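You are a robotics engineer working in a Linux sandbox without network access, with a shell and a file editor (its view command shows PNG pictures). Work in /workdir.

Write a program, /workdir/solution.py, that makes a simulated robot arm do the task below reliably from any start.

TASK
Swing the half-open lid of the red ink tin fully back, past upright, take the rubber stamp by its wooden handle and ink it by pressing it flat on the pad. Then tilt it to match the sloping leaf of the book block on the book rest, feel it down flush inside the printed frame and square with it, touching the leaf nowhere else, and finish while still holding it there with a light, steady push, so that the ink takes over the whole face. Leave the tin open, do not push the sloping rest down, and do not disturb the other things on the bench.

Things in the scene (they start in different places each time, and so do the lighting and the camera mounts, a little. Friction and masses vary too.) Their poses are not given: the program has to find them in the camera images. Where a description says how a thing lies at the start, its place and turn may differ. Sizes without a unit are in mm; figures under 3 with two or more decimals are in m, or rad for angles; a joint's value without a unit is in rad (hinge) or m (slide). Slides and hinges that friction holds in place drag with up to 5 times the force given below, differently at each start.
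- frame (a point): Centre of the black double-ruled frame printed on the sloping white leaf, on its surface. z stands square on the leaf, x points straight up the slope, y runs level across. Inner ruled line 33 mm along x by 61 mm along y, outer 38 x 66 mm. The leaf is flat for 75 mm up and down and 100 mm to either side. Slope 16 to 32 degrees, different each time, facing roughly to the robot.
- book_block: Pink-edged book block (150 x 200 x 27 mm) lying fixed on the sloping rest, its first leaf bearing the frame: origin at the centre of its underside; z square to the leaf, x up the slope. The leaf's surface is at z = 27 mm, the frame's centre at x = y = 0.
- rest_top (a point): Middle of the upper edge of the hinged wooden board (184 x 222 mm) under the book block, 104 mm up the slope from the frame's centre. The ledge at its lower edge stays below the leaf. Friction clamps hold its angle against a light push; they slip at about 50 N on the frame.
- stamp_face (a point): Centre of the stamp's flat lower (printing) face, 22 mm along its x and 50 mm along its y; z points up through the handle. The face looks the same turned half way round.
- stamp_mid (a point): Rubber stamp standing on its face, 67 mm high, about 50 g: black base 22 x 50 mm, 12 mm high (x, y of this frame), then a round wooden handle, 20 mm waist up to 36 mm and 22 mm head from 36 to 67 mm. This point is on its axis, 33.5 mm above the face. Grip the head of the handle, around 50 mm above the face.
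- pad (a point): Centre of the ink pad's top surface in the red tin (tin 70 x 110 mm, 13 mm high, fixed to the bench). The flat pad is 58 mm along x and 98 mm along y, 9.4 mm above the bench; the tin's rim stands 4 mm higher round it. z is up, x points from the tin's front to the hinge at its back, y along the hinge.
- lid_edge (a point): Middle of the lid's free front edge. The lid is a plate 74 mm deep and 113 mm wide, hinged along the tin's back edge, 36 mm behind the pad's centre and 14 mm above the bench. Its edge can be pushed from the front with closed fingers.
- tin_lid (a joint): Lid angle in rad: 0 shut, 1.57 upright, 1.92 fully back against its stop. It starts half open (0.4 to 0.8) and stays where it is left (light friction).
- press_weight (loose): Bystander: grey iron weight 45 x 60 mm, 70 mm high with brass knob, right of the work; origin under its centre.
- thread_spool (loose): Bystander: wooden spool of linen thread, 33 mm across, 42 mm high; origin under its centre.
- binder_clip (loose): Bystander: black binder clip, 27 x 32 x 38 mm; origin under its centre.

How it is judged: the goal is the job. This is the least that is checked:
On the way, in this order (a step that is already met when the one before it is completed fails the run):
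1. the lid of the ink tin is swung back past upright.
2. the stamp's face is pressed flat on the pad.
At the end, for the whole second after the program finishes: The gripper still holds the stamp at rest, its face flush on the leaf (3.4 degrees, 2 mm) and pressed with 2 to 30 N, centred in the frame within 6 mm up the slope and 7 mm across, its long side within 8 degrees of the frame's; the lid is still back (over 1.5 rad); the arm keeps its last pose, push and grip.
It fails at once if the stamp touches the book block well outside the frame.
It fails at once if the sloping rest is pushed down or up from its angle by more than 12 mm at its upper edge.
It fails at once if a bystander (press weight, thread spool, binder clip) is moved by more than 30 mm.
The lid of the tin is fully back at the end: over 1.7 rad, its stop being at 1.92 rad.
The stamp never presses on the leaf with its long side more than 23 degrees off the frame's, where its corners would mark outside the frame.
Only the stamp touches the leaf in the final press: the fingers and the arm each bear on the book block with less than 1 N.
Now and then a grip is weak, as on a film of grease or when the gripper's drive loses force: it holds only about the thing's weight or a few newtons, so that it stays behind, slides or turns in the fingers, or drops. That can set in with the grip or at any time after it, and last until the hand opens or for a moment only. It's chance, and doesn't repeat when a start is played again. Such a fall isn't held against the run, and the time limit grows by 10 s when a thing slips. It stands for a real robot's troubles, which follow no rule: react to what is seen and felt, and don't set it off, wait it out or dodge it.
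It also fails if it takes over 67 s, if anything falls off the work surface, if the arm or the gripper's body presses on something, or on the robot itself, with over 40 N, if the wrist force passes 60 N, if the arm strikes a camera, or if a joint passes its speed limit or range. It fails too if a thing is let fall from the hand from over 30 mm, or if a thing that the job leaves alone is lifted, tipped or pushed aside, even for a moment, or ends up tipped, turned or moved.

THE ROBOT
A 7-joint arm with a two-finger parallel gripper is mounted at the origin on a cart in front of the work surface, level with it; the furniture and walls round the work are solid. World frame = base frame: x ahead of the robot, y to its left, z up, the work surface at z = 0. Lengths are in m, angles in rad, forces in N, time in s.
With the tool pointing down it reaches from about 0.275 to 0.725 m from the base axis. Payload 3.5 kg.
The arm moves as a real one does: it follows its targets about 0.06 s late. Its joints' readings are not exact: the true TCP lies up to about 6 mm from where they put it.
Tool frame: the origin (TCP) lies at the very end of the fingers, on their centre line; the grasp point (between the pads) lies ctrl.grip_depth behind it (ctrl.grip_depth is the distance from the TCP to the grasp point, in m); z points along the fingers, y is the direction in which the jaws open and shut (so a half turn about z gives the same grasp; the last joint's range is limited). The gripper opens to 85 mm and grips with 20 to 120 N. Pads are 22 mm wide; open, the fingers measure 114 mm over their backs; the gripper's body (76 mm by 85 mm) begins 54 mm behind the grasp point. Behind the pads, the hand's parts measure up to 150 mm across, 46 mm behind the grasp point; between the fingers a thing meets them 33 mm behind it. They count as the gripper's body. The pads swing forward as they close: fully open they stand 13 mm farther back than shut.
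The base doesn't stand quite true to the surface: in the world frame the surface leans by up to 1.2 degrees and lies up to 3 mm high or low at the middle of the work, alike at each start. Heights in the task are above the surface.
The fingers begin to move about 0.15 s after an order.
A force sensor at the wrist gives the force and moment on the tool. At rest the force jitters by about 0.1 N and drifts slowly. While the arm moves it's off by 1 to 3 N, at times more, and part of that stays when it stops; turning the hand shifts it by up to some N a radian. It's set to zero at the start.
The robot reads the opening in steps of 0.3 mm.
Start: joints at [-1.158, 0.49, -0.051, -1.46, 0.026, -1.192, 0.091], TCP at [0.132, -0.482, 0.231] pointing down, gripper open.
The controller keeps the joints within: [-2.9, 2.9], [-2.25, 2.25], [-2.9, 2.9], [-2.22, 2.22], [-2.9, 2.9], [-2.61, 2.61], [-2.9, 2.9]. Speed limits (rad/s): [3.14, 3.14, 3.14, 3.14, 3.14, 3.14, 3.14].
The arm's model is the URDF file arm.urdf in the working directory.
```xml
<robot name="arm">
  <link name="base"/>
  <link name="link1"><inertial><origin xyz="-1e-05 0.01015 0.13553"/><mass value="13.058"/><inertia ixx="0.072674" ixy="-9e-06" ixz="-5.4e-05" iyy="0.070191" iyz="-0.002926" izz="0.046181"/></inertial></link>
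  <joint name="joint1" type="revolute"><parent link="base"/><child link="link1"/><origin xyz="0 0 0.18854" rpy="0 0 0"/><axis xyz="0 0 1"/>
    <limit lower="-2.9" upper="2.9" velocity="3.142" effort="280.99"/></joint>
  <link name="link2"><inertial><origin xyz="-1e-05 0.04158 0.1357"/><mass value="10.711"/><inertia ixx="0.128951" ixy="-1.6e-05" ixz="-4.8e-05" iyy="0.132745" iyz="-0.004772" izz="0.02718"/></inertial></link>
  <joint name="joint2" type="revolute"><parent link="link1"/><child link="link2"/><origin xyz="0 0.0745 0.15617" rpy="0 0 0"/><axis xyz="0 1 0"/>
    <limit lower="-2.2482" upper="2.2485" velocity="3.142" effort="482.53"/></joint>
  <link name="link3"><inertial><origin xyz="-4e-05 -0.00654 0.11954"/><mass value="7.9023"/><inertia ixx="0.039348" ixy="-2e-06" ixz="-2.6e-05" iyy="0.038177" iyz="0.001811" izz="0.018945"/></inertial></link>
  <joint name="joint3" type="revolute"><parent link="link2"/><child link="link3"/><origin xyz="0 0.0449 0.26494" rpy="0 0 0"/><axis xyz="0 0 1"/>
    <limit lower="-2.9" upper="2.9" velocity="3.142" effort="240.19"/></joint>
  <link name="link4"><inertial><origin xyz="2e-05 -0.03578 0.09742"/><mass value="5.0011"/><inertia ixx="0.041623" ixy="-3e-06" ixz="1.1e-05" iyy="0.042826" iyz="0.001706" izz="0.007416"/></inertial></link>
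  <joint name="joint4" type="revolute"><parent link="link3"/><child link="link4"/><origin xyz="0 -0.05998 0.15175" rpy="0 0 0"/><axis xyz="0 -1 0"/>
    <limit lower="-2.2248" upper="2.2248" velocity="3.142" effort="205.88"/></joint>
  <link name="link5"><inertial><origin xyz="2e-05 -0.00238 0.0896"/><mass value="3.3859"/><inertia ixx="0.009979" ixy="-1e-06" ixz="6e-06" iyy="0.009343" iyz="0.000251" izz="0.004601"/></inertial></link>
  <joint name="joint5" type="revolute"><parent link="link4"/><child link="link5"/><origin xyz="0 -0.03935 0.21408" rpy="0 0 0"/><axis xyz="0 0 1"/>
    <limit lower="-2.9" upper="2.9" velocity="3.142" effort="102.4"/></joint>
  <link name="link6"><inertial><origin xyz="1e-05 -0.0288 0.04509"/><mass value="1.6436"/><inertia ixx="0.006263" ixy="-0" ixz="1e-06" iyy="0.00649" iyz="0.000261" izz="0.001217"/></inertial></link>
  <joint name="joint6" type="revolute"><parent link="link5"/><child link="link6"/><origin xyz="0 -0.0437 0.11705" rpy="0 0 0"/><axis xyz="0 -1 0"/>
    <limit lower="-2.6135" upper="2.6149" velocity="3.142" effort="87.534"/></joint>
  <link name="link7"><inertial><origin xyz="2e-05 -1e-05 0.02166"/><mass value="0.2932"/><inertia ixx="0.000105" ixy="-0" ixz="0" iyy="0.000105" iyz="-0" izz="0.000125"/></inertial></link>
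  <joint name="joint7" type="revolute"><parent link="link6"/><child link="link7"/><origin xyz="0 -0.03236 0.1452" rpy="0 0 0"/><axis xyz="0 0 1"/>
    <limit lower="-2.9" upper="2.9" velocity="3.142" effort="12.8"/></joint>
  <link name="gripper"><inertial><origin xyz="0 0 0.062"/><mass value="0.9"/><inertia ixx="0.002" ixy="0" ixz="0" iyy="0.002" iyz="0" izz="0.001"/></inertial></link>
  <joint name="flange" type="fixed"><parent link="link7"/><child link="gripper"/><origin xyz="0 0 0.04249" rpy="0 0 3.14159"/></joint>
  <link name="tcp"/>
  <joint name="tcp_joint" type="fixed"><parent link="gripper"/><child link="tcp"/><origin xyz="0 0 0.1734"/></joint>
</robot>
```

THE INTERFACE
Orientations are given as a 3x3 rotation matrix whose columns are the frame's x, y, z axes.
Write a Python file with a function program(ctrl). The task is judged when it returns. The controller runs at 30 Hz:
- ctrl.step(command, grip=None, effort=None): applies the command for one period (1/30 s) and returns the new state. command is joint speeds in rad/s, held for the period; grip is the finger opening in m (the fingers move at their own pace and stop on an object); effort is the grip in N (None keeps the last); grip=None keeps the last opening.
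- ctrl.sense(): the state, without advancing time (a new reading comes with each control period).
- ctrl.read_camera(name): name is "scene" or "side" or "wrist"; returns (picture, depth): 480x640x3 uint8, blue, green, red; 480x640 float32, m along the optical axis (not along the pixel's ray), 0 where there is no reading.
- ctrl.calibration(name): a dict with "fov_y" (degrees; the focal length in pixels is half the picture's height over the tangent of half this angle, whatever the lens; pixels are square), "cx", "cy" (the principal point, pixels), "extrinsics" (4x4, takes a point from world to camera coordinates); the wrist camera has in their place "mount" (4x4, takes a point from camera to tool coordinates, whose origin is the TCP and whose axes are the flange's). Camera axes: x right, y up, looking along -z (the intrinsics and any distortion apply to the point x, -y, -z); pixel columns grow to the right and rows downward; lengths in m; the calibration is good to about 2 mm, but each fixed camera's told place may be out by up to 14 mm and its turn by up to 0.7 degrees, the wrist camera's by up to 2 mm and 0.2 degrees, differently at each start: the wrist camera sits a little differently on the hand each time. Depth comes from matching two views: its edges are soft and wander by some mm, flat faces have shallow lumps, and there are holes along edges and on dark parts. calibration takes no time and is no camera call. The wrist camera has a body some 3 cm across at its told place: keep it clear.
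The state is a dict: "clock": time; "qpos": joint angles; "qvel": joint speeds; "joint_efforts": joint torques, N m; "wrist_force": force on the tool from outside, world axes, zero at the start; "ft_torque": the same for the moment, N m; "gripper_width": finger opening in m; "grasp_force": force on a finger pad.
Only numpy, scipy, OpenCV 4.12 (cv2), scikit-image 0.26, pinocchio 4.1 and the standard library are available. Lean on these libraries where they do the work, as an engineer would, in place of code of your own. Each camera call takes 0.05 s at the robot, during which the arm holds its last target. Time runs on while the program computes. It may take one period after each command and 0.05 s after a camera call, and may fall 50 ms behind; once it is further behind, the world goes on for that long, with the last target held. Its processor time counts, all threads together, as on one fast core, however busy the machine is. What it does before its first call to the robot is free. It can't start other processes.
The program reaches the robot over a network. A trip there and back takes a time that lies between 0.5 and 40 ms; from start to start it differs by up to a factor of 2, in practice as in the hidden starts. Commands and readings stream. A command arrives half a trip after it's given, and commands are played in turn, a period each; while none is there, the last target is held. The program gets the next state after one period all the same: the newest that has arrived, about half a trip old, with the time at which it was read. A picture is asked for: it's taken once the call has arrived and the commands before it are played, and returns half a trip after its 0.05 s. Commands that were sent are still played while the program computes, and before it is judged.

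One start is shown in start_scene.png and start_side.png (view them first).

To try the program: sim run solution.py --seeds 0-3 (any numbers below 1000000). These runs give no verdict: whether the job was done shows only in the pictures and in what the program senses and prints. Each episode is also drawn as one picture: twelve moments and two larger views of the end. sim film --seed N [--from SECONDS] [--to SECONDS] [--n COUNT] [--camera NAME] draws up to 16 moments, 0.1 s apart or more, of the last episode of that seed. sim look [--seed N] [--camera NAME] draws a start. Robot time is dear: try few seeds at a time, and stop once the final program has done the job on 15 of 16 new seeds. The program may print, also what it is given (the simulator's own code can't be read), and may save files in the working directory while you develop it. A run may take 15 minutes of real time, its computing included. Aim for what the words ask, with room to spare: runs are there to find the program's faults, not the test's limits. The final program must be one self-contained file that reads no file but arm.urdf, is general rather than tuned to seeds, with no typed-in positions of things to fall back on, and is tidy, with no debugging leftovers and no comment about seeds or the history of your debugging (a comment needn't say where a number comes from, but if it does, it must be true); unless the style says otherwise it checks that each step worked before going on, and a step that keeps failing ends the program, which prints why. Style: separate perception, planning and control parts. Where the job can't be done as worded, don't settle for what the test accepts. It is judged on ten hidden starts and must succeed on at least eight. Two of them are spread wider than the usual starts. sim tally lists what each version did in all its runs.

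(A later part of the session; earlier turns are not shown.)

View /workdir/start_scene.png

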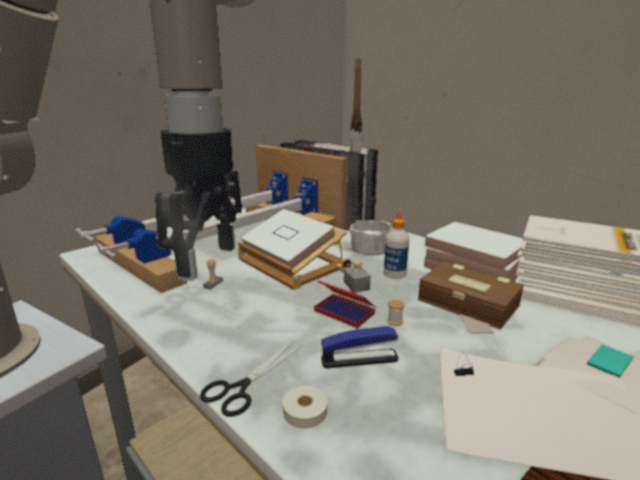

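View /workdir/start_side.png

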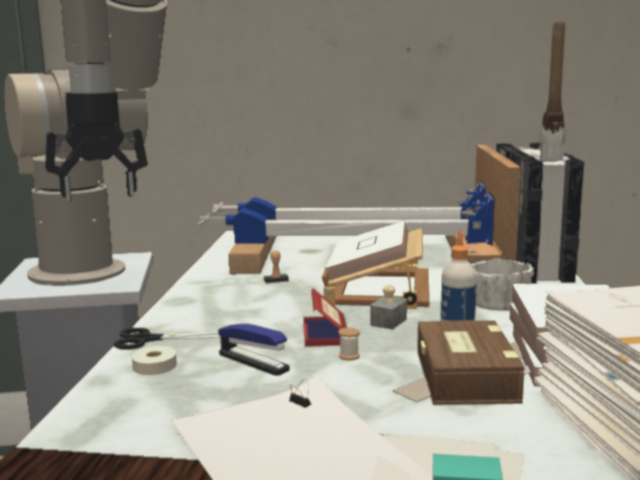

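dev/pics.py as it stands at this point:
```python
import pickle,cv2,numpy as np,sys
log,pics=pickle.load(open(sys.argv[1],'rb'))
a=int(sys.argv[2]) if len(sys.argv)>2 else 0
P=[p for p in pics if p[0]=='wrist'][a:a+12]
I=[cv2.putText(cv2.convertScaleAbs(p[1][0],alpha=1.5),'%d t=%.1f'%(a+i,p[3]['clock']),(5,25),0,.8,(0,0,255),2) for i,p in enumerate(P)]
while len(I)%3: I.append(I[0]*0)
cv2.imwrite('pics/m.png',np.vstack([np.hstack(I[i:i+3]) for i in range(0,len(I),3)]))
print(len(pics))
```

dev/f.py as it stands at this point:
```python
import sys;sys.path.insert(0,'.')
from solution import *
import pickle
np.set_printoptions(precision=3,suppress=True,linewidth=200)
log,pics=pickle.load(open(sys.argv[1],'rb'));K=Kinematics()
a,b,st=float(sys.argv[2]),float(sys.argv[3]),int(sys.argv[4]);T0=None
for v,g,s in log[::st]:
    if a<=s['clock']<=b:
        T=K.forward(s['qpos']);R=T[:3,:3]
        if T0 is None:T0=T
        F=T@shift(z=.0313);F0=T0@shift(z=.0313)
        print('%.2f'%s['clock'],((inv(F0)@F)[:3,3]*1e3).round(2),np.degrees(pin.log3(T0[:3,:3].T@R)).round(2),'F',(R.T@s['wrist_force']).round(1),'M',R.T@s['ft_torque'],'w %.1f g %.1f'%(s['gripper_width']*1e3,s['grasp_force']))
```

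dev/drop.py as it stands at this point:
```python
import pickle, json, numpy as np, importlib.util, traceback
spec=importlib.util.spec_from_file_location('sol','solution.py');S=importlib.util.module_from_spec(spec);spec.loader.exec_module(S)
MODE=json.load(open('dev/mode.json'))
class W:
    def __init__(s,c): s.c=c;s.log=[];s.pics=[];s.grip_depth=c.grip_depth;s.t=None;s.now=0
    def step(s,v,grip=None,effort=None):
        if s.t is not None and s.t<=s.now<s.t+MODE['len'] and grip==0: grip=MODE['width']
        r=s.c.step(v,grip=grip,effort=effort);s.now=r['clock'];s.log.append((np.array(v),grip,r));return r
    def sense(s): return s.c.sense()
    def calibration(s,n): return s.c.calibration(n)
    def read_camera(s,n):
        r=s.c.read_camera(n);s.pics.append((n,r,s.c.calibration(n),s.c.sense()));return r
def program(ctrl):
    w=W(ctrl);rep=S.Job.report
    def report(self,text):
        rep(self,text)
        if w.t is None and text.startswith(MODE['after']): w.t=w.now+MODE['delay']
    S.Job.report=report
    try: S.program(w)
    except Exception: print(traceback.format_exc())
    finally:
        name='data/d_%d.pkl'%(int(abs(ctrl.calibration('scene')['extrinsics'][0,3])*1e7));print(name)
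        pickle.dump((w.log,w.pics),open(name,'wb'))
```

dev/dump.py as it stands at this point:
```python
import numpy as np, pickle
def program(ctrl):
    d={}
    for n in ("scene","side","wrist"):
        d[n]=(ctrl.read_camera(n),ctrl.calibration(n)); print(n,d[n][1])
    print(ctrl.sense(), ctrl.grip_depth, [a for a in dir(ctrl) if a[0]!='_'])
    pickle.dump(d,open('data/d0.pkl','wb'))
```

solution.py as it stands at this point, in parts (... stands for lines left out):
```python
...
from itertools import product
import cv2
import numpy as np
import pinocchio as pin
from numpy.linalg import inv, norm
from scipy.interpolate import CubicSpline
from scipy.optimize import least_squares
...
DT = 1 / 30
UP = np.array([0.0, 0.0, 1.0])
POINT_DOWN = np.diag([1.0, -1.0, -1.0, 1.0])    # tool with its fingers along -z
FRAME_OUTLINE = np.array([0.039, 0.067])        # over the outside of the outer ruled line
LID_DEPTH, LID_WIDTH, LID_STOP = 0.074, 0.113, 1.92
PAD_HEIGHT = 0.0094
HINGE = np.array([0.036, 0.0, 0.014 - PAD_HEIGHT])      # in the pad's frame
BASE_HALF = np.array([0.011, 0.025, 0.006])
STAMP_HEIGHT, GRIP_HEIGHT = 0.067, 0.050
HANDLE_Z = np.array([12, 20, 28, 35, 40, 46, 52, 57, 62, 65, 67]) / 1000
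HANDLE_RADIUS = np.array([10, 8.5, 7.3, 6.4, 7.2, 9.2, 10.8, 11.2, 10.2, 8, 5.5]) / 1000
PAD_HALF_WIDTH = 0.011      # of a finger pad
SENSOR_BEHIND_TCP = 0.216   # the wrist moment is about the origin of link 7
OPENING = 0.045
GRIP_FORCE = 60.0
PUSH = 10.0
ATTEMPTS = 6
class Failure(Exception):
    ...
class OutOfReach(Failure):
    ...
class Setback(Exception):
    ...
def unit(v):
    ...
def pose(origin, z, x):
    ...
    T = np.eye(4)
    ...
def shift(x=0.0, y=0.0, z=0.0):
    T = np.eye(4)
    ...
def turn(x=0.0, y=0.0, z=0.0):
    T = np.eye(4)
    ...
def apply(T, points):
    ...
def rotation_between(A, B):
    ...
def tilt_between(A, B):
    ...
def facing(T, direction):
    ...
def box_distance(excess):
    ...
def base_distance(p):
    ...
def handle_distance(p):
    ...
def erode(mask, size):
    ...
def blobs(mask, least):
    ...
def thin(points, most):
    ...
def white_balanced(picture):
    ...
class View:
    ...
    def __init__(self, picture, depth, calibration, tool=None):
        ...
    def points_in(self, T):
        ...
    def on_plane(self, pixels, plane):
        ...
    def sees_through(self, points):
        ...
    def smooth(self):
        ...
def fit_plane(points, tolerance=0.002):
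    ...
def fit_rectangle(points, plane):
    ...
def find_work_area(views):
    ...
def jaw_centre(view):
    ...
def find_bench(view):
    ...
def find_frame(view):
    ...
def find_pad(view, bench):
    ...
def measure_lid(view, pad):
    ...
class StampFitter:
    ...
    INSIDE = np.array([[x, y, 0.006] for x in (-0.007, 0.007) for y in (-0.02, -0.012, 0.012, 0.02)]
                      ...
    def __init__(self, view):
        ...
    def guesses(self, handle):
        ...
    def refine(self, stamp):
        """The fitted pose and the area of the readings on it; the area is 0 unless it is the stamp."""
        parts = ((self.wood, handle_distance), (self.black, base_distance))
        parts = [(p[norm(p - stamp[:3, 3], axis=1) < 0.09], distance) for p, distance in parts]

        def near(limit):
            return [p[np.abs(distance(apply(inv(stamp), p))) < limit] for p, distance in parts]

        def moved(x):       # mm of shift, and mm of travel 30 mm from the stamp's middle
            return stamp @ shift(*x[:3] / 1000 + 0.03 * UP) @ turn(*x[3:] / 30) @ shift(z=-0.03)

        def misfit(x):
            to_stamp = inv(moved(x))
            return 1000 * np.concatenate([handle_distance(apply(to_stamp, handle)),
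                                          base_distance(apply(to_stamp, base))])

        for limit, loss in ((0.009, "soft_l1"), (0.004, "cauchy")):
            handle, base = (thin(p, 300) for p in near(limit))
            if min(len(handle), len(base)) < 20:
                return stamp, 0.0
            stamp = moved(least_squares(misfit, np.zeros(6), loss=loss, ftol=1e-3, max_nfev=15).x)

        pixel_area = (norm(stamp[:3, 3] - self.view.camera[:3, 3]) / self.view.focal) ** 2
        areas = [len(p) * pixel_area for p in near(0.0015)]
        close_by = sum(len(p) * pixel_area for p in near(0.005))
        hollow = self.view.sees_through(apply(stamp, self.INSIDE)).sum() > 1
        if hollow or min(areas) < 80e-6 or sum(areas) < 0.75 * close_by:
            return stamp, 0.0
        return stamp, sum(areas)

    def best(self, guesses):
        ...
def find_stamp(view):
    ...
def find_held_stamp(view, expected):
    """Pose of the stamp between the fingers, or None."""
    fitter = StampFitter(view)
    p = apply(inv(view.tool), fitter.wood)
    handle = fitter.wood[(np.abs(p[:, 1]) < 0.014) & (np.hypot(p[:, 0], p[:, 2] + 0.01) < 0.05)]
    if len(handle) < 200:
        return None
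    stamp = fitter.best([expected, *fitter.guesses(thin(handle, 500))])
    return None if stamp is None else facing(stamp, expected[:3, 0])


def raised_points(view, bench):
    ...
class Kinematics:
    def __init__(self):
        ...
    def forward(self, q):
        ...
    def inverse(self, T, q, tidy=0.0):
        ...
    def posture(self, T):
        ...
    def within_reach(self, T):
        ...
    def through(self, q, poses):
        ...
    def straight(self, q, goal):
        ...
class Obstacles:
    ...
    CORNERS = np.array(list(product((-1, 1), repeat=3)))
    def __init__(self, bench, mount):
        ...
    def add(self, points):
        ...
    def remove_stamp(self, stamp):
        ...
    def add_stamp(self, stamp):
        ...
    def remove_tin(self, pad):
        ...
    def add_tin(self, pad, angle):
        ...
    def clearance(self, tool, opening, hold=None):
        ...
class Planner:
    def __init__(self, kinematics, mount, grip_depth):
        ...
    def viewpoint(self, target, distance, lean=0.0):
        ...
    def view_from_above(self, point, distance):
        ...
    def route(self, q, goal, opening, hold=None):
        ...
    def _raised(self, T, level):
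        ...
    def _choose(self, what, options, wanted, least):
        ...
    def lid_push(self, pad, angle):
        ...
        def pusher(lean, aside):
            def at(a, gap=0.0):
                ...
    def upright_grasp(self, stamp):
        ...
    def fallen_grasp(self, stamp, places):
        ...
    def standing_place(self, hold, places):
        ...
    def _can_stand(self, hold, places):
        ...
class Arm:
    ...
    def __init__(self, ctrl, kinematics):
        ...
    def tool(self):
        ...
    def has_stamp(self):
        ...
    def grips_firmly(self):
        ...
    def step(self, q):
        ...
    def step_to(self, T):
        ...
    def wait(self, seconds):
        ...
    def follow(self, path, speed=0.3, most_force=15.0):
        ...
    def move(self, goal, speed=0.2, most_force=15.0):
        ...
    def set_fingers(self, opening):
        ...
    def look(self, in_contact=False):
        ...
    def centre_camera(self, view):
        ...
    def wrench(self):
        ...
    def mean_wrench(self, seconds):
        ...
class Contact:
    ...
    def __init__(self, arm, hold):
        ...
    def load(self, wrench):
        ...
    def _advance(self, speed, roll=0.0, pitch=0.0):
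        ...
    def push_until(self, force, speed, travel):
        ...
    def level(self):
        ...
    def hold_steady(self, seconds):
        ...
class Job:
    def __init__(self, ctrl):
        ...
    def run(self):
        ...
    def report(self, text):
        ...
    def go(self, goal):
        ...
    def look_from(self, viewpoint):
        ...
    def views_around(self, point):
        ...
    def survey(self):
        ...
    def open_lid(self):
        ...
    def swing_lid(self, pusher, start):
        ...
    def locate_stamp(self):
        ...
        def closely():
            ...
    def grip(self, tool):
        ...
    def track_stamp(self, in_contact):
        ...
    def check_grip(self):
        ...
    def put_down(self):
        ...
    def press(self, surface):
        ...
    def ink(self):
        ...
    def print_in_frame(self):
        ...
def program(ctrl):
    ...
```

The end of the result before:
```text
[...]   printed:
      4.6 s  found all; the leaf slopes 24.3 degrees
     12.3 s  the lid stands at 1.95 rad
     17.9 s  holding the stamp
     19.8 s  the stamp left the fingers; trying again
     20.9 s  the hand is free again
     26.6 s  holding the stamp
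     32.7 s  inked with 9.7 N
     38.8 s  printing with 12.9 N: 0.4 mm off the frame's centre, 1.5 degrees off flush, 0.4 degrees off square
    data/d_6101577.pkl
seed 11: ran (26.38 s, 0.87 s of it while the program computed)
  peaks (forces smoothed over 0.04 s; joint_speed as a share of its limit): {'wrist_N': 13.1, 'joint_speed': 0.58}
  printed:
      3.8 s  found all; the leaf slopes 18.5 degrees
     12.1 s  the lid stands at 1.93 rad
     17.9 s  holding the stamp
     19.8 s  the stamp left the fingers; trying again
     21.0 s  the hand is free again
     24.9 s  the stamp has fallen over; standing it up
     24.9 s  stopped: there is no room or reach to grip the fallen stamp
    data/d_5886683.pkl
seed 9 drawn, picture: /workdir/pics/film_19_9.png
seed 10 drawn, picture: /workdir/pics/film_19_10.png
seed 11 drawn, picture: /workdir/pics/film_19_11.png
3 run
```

```bash
cd /workdir; python3 dev/pics.py data/d_5886683.pkl 6; cp pics/m.png pics/w.png; python3 dev/pics.py data/d_5989953.pkl 6; python3 dev/f.py data/d_5989953.pkl 17.5 19 3 | cut -c1-140
```

View /workdir/pics/w.png

View /workdir/pics/m.png

```text
12
19
17.52 [ 0.  0. -0.] [-0. -0.  0.] F [-0.9 -0.3  1.6] M [ 0.121 -0.092 -0.008] w 17.4 g 58.4
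17.62 [17.7  17.76 -1.11] [-0.01 -0.03 -2.66] F [-0.4 -1.   0.4] M [ 0.125 -0.036 -0.005] w 17.4 g 58.4
17.73 [39.56 45.09 -2.16] [-0.03 -0.11 -6.23] F [ 0.4 -0.9  0.6] M [0.084 0.033 0.007] w 17.4 g 58.4
17.82 [60.23 78.89 -3.1 ] [ -0.03  -0.21 -10.16] F [0.8 0.1 1.3] M [ 0.013  0.063 -0.002] w 17.4 g 58.4
17.93 [ 75.49 113.06  -3.8 ] [  0.01  -0.32 -13.78] F [0.2 1.5 0.3] M [-0.056  0.055 -0.002] w 28.3 g 0.0
18.02 [ 84.35 141.04  -4.24] [  0.04  -0.42 -16.58] F [1.  1.4 0.3] M [-0.103  0.059  0.002] w 34.9 g 0.0
18.12 [ 88.32 157.75  -4.45] [  0.08  -0.48 -18.25] F [-0.6  2.1  0. ] M [-0.1    0.026 -0.009] w 34.9 g 0.0
18.23 [ 89.31 162.27  -4.63] [  0.14  -0.51 -18.91] F [-0.7  0.9  0.2] M [-0.066 -0.027 -0.008] w 29.0 g 0.0
18.32 [ 90.44 159.95  -5.62] [  0.15  -0.41 -19.18] F [-0.2  0.  -0.3] M [-0.067  0.034  0.005] w 16.8 g 55.5
18.43 [ 90.52 158.95  -6.04] [  0.19  -0.39 -19.24] F [-0.5  0.4  0.8] M [ 0.002 -0.006 -0.002] w 15.7 g 54.9
18.71 [ 90.99 158.75  -6.98] [  0.16  -0.32 -19.26] F [-0.2  0.1  0.8] M [-0.006  0.014 -0.009] w 15.7 g 54.8
18.81 [ 91.02 158.78  -7.08] [  0.16  -0.31 -19.26] F [-0.3 -0.   0.7] M [-0.018  0.012  0.004] w 15.7 g 54.8
```

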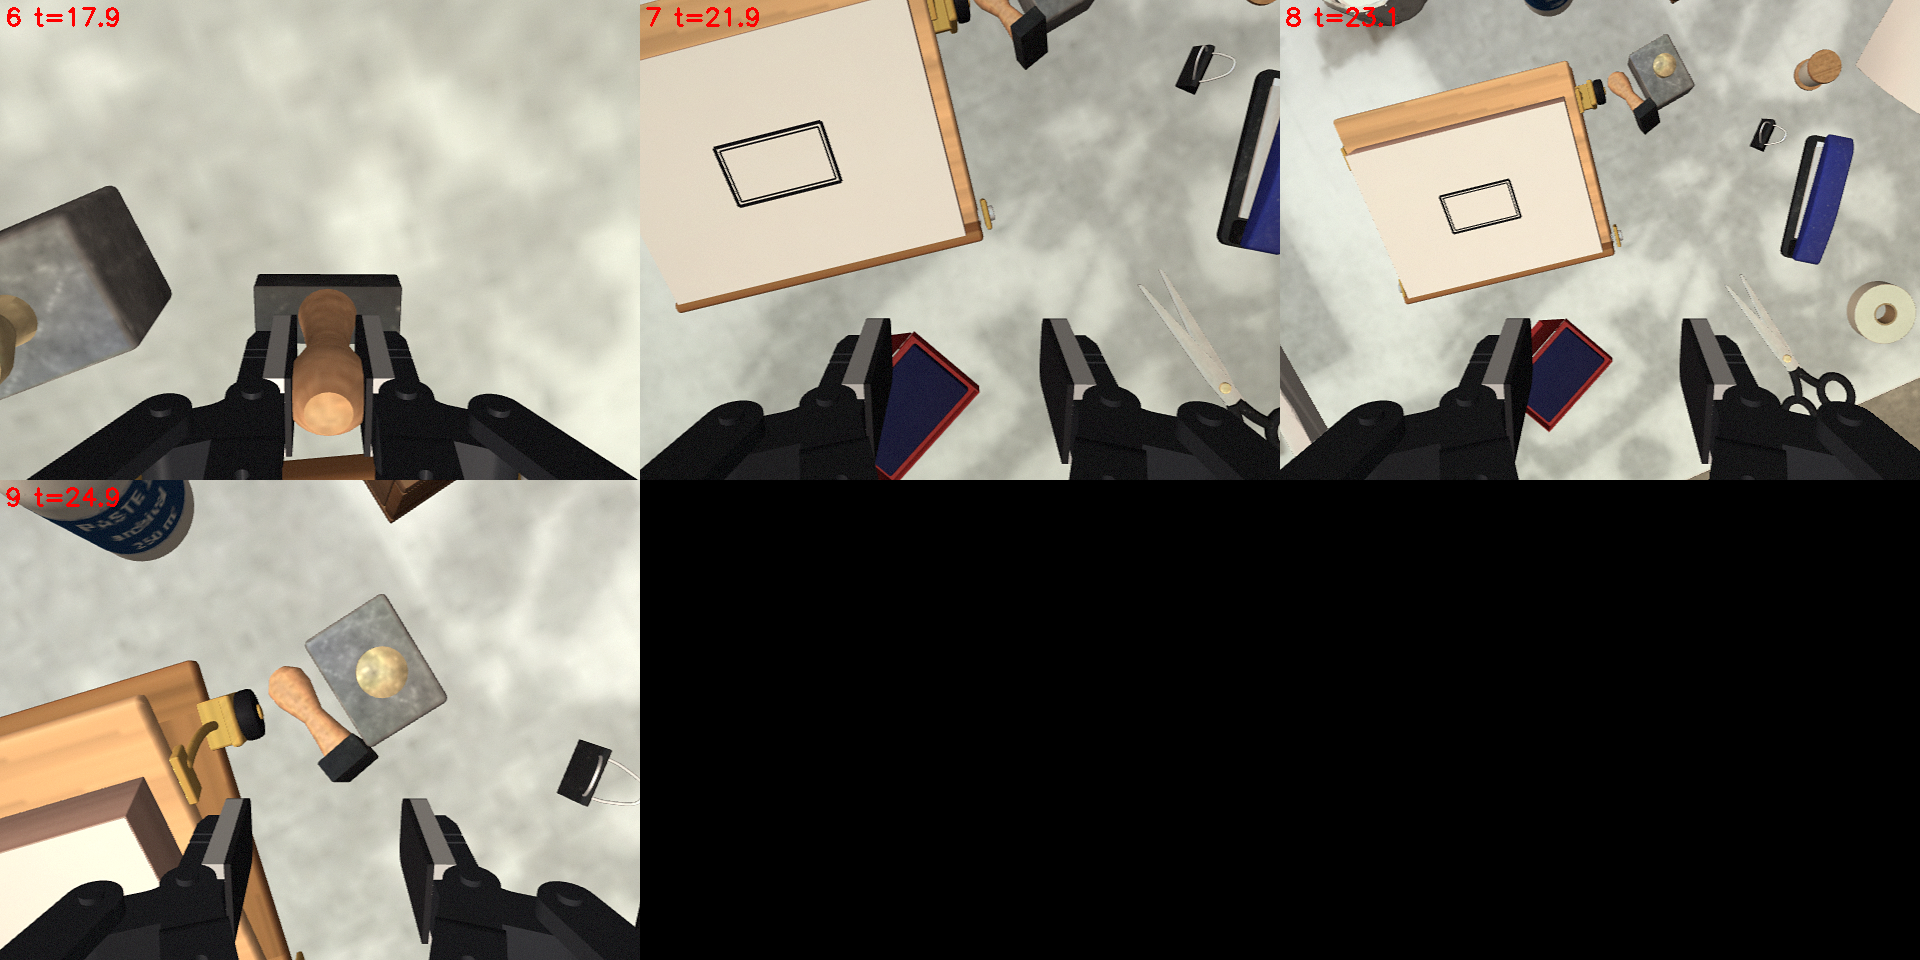

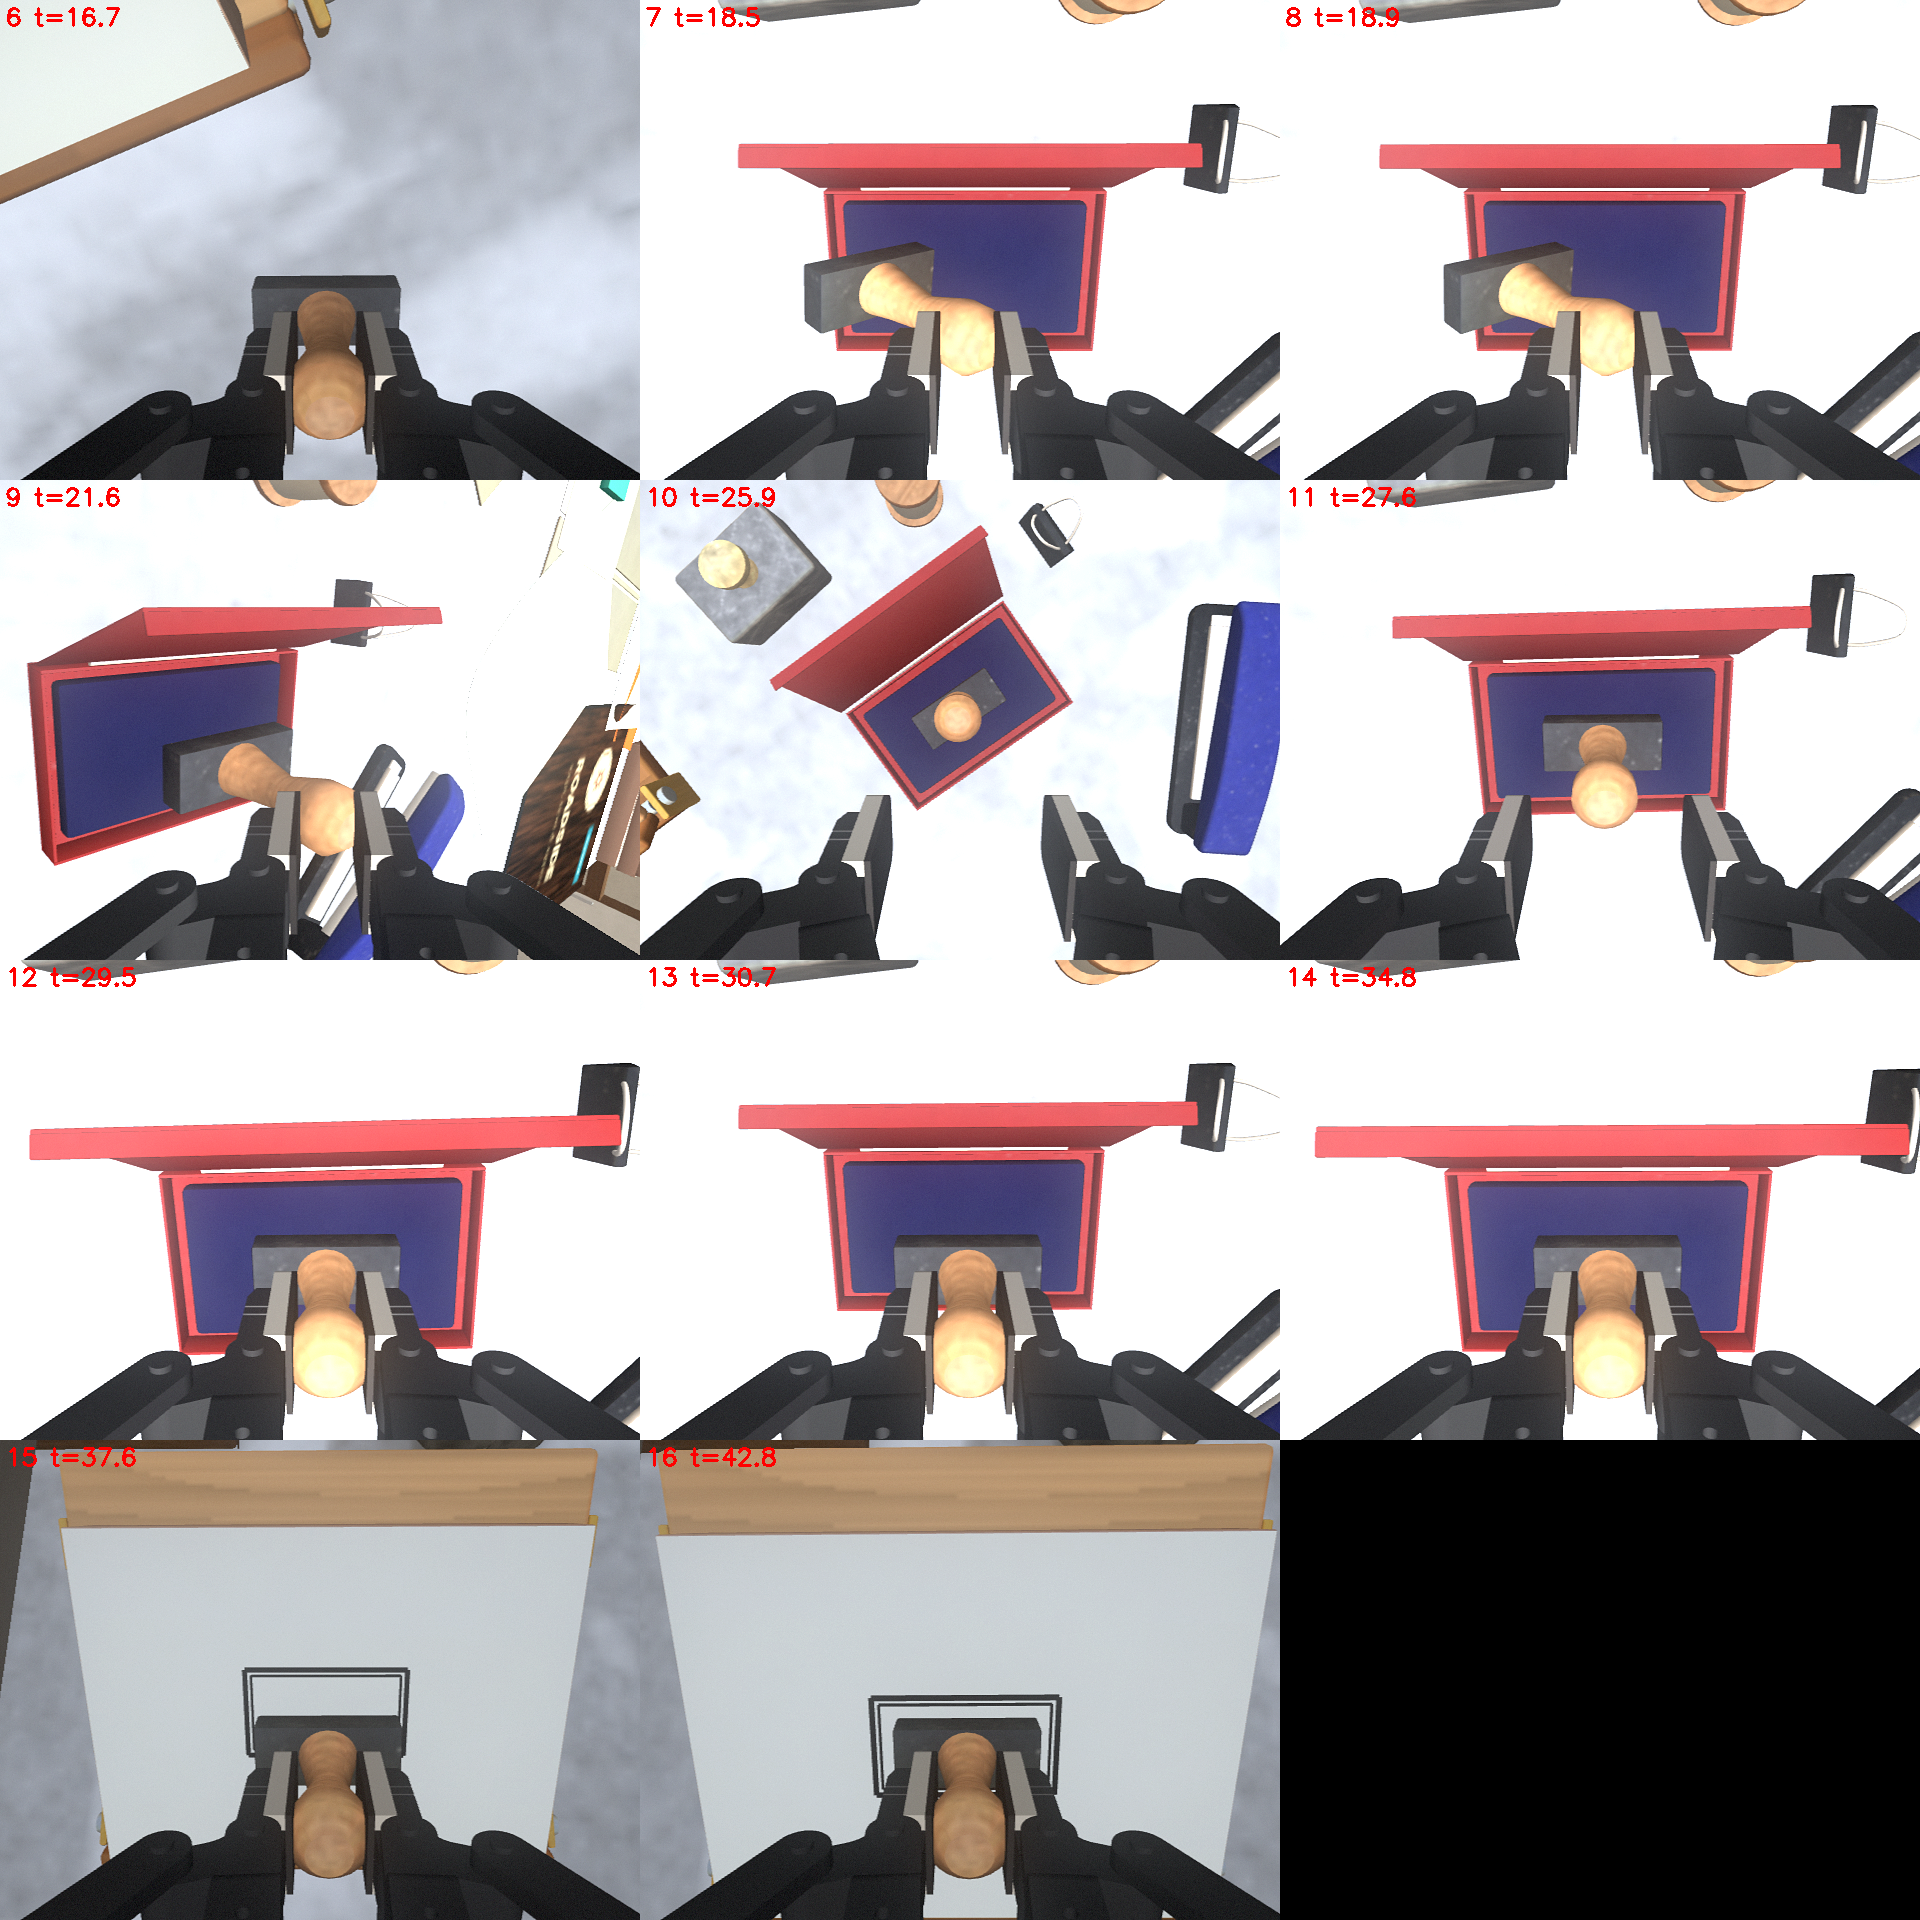

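```bash
cd /workdir; python3 - <<'E'
s=open('solution.py').read()
def rep(a,b):
    global s
    assert s.count(a)==1,(s.count(a),a);s=s.replace(a,b)
rep("""    p = apply(inv(view.tool), fitter.wood)
    handle = fitter.wood[(np.abs(p[:, 1]) < 0.014) & (np.hypot(p[:, 0], p[:, 2] + 0.01) < 0.05)]
""","""    handle = fitter.wood[norm(fitter.wood - view.tool[:3, 3], axis=1) < 0.05]
""")
open('solution.py','w').write(s)
E
cat > dev/c.py <<'E'
import sys;sys.path.insert(0,'.')
from solution import *
import pickle,glob
np.set_printoptions(precision=0,suppress=True,linewidth=200)
K=Kinematics()
for f in sys.argv[1:]:
    log,pics=pickle.load(open(f,'rb'));rows=[];miss=[]
    for i,p in enumerate(p for p in pics if p[0]=='wrist'):
        v=View(*p[1],p[2],K.forward(p[3]['qpos']));held=.01<p[3]['gripper_width']<.025
        s=find_held_stamp(v,v.tool@inv(shift(z=.0313)@POINT_DOWN)) if held else find_stamp(v)
        if s is None: miss.append((i,held));continue
        L=v.points_in(s);box=v.valid&(abs(L-[0,0,.03]).max(-1)<.04);b=np.zeros_like(box);h=b.copy()
        b[box]=(abs(base_distance(L[box]))<.0015)&(L[box][:,2]>.003)&(np.hypot(*L[box][:,:2].T)>.012);b=erode(b&v.scenery,3);h[box]=(abs(handle_distance(L[box]))<.0015)&(L[box][:,2]>.016);h=erode(h,5)
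        hsv=cv2.cvtColor(v.picture,cv2.COLOR_BGR2HSV);d=cv2.blur(v.picture,(3,3)).astype(int);d=d[...,0]-d[...,2]
        F=StampFitter(v);ar=(norm(s[:3,3]-v.camera[:3,3])/v.focal)**2*1e6
        A=[(abs(dd(apply(inv(s),q)))<.0015).sum()*ar for q,dd in((F.wood,handle_distance),(F.black,base_distance))];B=sum((abs(dd(apply(inv(s),q)))<.005).sum()*ar for q,dd in((F.wood,handle_distance),(F.black,base_distance)))
        if b.sum()>10: rows.append([np.percentile(hsv[b][:,2],80),np.median(d[b]),100*v.black[b].mean(),np.percentile(hsv[h][:,0],10),np.percentile(hsv[h][:,0],90),np.percentile(hsv[h][:,1],10),100*v.wood[h].mean(),*A,100*sum(A)/B])
    print(f[5:],np.min(rows,0),np.max(rows,0),miss)
E
echo "baseV B-R black% hue10 hue90 sat10 wood% Awood Abase ratio"; python3 dev/c.py data/[rd]_*
cat > dev/pl.py <<'E'
import sys;sys.path.insert(0,'.')
from solution import *
import pickle,time
K=Kinematics();rng=np.random.default_rng(1)
for f in sys.argv[1:]:
    log,pics=pickle.load(open(f,'rb'));p=[p for p in pics if p[0]=='wrist'][0];v=View(*p[1],p[2],K.forward(p[3]['qpos']))
    b=find_bench(v);pad=find_pad(v,b);s0=find_stamp(v);P=Planner(K,p[2]['mount'],.0187);O=P.obstacles;O.bench=b;O.add(raised_points(v,b));O.remove_stamp(s0);O.remove_tin(pad);O.add_tin(pad,1.92)
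    home=pose(s0[:3,3],b[:3,2],pad[:3,0]);n=0;res=[];ts=[]
    while n<16:
        c=np.array([rng.uniform(.3,.52),rng.uniform(-.5,-.2),0]);c[2]=-apply(inv(b),c)[2]+.011;a=rng.uniform(0,6.28)
        s=pose(c,np.array([np.cos(a),np.sin(a),0]),UP)@shift(z=-.033)
        if norm(O.points[:,:2]-c[:2],axis=1).min()<.04: continue
        n+=1;t=time.process_time();st='g'
        try:
            T=P.fallen_grasp(s,(pad,home));hold=inv(s)@T;ts.append(time.process_time()-t);st='r1'
            q=K.posture(P.view_from_above(c,.27));q=P.route(q,T@shift(z=-.045),OPENING)[-1][-1];q=K.straight(q,T)[-1];st='r2'
            face=P.standing_place(hold,(pad,home));q=P.route(q,face@shift(z=.025)@hold,.018,hold)[-1][-1];st='r3';q=K.straight(q,face@hold)[-1];q=K.straight(q,K.within_reach(face@hold@shift(z=-.05)))[-1];P.route(q,P.view_from_above(face[:3,3]+.03*UP,.27),OPENING)
            res.append('%d'%np.degrees(np.arccos(-hold[2,2])).round())
        except Failure as e: res.append('X%s(r%.2f a%d)'%(st,norm(c),np.degrees(np.arccos(s[:3,2]@unit(c)))))
    print(f,res,np.round(max(ts),2),np.round(np.mean(ts),2))
E
python3 dev/pl.py data/r_59* data/r_61*
```

```text
baseV B-R black% hue10 hue90 sat10 wood% Awood Abase ratio
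d_5886683.pkl [ 31.  -2.  90.  10.  12.  99. 100. 401. 348.  86.] [  50.    3.  100.   12.   14.  122.  100. 1059.  922.   99.] [(2, False), (3, False), (7, False)]
d_5989953.pkl [ 45.  -6.  86.  11.  14.  84.  99. 354. 510.  89.] [  62.   -0.  100.   13.   16.  114.  100. 1087.  834.   99.] [(1, False), (2, False), (3, False)]
d_6101577.pkl [ 33.  -4.  99.  10.  13.  88. 100. 330. 101.  76.] [  47.    1.  100.   14.   18.  116.  100. 1065.  794.   99.] [(2, False), (3, False)]
r_5932890.pkl [ 36.  -1.  99.  12.  14. 105. 100. 481. 362.  91.] [  52.    0.  100.   13.   15.  132.  100. 1125.  773.   99.] [(1, False)]
r_5983804.pkl [ 34.  -1.  99.  12.  14. 103. 100. 473. 314.  91.] [  50.    2.  100.   14.   16.  147.  100. 1065.  779.   99.] [(1, False), (2, False), (3, False)]
r_6064553.pkl [ 41.  -1.  99.  12.  14.  99. 100. 494. 426.  90.] [  56.    0.  100.   13.   15.  115.  100. 1069.  778.   99.] [(1, False), (2, False), (3, False)]
r_6085584.pkl [ 40.  -2.  99.   9.  13.  97. 100. 376. 441.  91.] [  59.    1.  100.   10.   14.  113.  100. 1157.  883.   99.] [(1, False), (3, False)]
r_6119721.pkl [ 35.  -1.  99.  12.  14. 110. 100. 422. 469.  89.] [  53.    0.  100.   13.   15.  132.  100. 1078.  789.   99.] [(2, False), (3, False)]
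r_6225561.pkl [ 36.   0.  98.  10.  13. 108. 100. 478. 420.  89.] [  49.    0.  100.   11.   14.  134.  100. 1056.  778.   99.] [(1, False), (2, False), (3, False)]
data/r_5932890.pkl ['50', '40', '60', '60', '40', '40', '40', '70', '60', 'Xg(r0.54 a96)', '40', '80', '60', 'Xg(r0.45 a178)', '80', '40'] 1.32 1.08
data/r_5983804.pkl ['70', '50', '50', '50', 'Xg(r0.67 a15)', '40', 'Xr2(r0.62 a29)', 'Xg(r0.62 a90)', 'Xg(r0.60 a139)', '50', '60', '60', '60', 'Xg(r0.61 a172)', '50', '70'] 1.38 1.11
data/r_6119721.pkl ['Xg(r0.49 a27)', '60', '60', 'Xg(r0.49 a177)', '60', '40', 'Xg(r0.50 a174)', 'Xg(r0.51 a175)', '70', '40', 'Xg(r0.55 a35)', '60', '40', '40', 'Xg(r0.49 a100)', '50'] 1.11 0.94
```

```bash
cd /workdir; sed -i 's/sum(areas) < 0.75 \* close_by/sum(areas) < 0.7 * close_by/' solution.py; cat > dev/wide.py <<'E'
import sys;sys.path.insert(0,'.')
from solution import *
import pickle,time
K=Kinematics();rng=np.random.default_rng(2)
mount=pickle.load(open('data/d0.pkl','rb'))['wrist'][1]['mount'];q0=np.array([-1.158, 0.49, -0.051, -1.46, 0.026, -1.192, 0.091])
pol=lambda r,a,z:np.array([r*np.cos(a),r*np.sin(a),z]);bad=0;N=0
while N<150:
    fr=shift(*pol(rng.uniform(.57,.71),rng.uniform(-.55,-.25),.098))@turn(z=rng.uniform(-.65,.05))@turn(y=-np.radians(rng.uniform(14,34)))
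    pad=shift(*pol(rng.uniform(.39,.68),rng.uniform(-.95,-.35),.0094))@turn(z=rng.uniform(-.45,.45))
    s=shift(*pol(rng.uniform(.36,.735),rng.uniform(-.95,-.3),0))@turn(z=rng.uniform(0,6.3));ang=rng.uniform(.35,.85)
    leaf=apply(fr,np.array(list(product(np.arange(-.085,.105,.006),np.arange(-.11,.11,.006),[0]))))
    d=lambda T:norm(leaf[:,:2]-T[:2,3],axis=1).min()
    if d(s)<.045 or d(pad)<.085 or norm(s[:3,3]-pad[:3,3])<.11: continue
    N+=1;P=Planner(K,mount,.0187);O=P.obstacles;O.add(leaf);O.add_stamp(s);O.add_tin(pad,ang);q=q0;mx=0
    def go(T,o=OPENING,h=None):
        global q,mx
        for p in P.route(q,T,o,h): mx=max(mx,abs(p[-1]-p[0]).max());q=p[-1]
    def mv(T):
        global q
        q=K.straight(q,T)[-1]
    try:
        st='look';go(P.view_from_above((fr[:3,3]+pad[:3,3])/2*[1,1,0],.58),.085);go(P.viewpoint(fr,.27),.085);go(P.viewpoint(pad@shift(z=.03),.28,.1),.085)
        st='lid';O.remove_tin(pad);at=P.lid_push(pad,ang);O.add_tin(pad,ang);st='lid2';go(at(ang-.12,.012),.085);q=K.through(q,map(at,np.linspace(ang-.12,2.07,16)))[-1]
        st='lid3';mv(K.forward(q)@shift(x=-.025));T=K.forward(q);mv(shift(z=max(.02,.11-T[2,3]))@T);go(P.viewpoint(pad@shift(.02,0,.03),.27,.35));O.remove_tin(pad);O.add_tin(pad,1.92)
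        st='grasp';go(P.view_from_above(s[:3,3]+.033*UP,.27));O.remove_stamp(s);T=P.upright_grasp(s);O.add_stamp(s);st='grasp2';go(T@shift(z=-.045));O.remove_stamp(s);mv(T);h=inv(s)@T
        for st,S in(('pad',pad),('leaf',fr)):
            f=max((S,S@turn(z=np.pi)),key=lambda T:(T@h)[:3,0]@S[:3,3]);go(f@shift(z=.03)@h,.018,h);mv(f@shift(z=-.005)@h);c=O.clearance(f@h,.018)
            if c<.008: print('  tight',st,c)
        if mx>2.2: print('big',mx)
    except Failure as e: bad+=1;print(st,e,'stamp r %.3f pad r %.3f frame r %.3f'%tuple(norm(x[:2,3]) for x in(s,pad,fr)),round(ang,2))
print(bad,N)
E
python3 dev/wide.py & echo '{"after":"inked","delay":0.9,"len":0.5,"width":0.04}' > dev/mode.json; sim run dev/drop.py --seeds 12-14 | grep -v "^      [hls][a-z]"; wait
```

```text
big 3.121978094055465
big 2.3419346495442985
big 2.53335193324963
big 2.3268476490138132
big 2.5074098360162598
0 150
seed 12: stopped at 65.94 s: the program stopped with an error, or used up its computing time (65.94 s, 2.83 s of it while the program computed)
  peaks (forces smoothed over 0.04 s; joint_speed as a share of its limit): {'wrist_N': 10.27, 'joint_speed': 0.58}
  printed:
    Traceback (most recent call last):
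      File "/workdir/dev/drop.py", line 23, in program
        pickle.dump((w.log,w.pics),open(name,'wb'))
        ~~~~~~~~~~~^^^^^^^^^^^^^^^^^^^^^^^^^^^^^^^^
    OSError: [Errno 27] File too large
      3.7 s  found all; the leaf slopes 21.7 degrees
     11.8 s  the lid stands at 1.93 rad
     17.6 s  holding the stamp
     23.6 s  inked with 10.6 N
     25.5 s  the stamp left the fingers; trying again
     26.6 s  the hand is free again
     30.7 s  the stamp is not there on a closer look; trying again
     38.3 s  the stamp is not there on a closer look; trying again
     46.0 s  the stamp is not there on a closer look; trying again
     51.5 s  the stamp is not there on a closer look; trying again
     61.1 s  the stamp has fallen over; standing it up
     65.9 s  the stamp is not seen between the fingers; trying again
     65.9 s  stopped: the stamp was not printed in 6 attempts
    data/d_6049504.pkl
seed 13: ran (67.33 s, 3.57 s of it while the program computed)
  peaks (forces smoothed over 0.04 s; joint_speed as a share of its limit): {'wrist_N': 26.27, 'joint_speed': 0.64}
  printed:
      3.9 s  found all; the leaf slopes 17.3 degrees
     11.6 s  the lid stands at 1.93 rad
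     16.8 s  holding the stamp
     24.1 s  inked with 9.7 N
     26.0 s  the stamp is not seen between the fingers; trying again
     27.1 s  the hand is free again
     29.4 s  the stamp has fallen over; standing it up
     36.0 s  holding the stamp
     44.7 s  the hand is free again
     50.0 s  holding the stamp
     57.5 s  inked with 8.9 N
     66.0 s  printing with 9.7 N: 0.9 mm off the frame's centre, 0.4 degrees off flush, 0.1 degrees off square
    data/d_6127030.pkl
seed 14: stopped at 67.00 s: out of time (67.0 s, 3.56 s of it while the program computed)
  peaks (forces smoothed over 0.04 s; joint_speed as a share of its limit): {'wrist_N': 19.95, 'joint_speed': 0.63}
  printed:
      4.1 s  found all; the leaf slopes 26.3 degrees
     12.4 s  the lid stands at 1.94 rad
     17.6 s  holding the stamp
     25.7 s  inked with 11.6 N
     27.6 s  the stamp left the fingers; trying again
     28.8 s  the hand is free again
     31.3 s  the stamp has fallen over; standing it up
     35.9 s  holding the stamp
     43.9 s  the hand is free again
     50.4 s  the grip is weak; trying again
     51.8 s  the hand is free again
     56.6 s  holding the stamp
     62.3 s  inked with 12.8 N
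seed 12 drawn, picture: /workdir/pics/film_22_12.png
seed 13 drawn, picture: /workdir/pics/film_22_13.png
seed 14 drawn, picture: /workdir/pics/film_22_14.png
3 run
```

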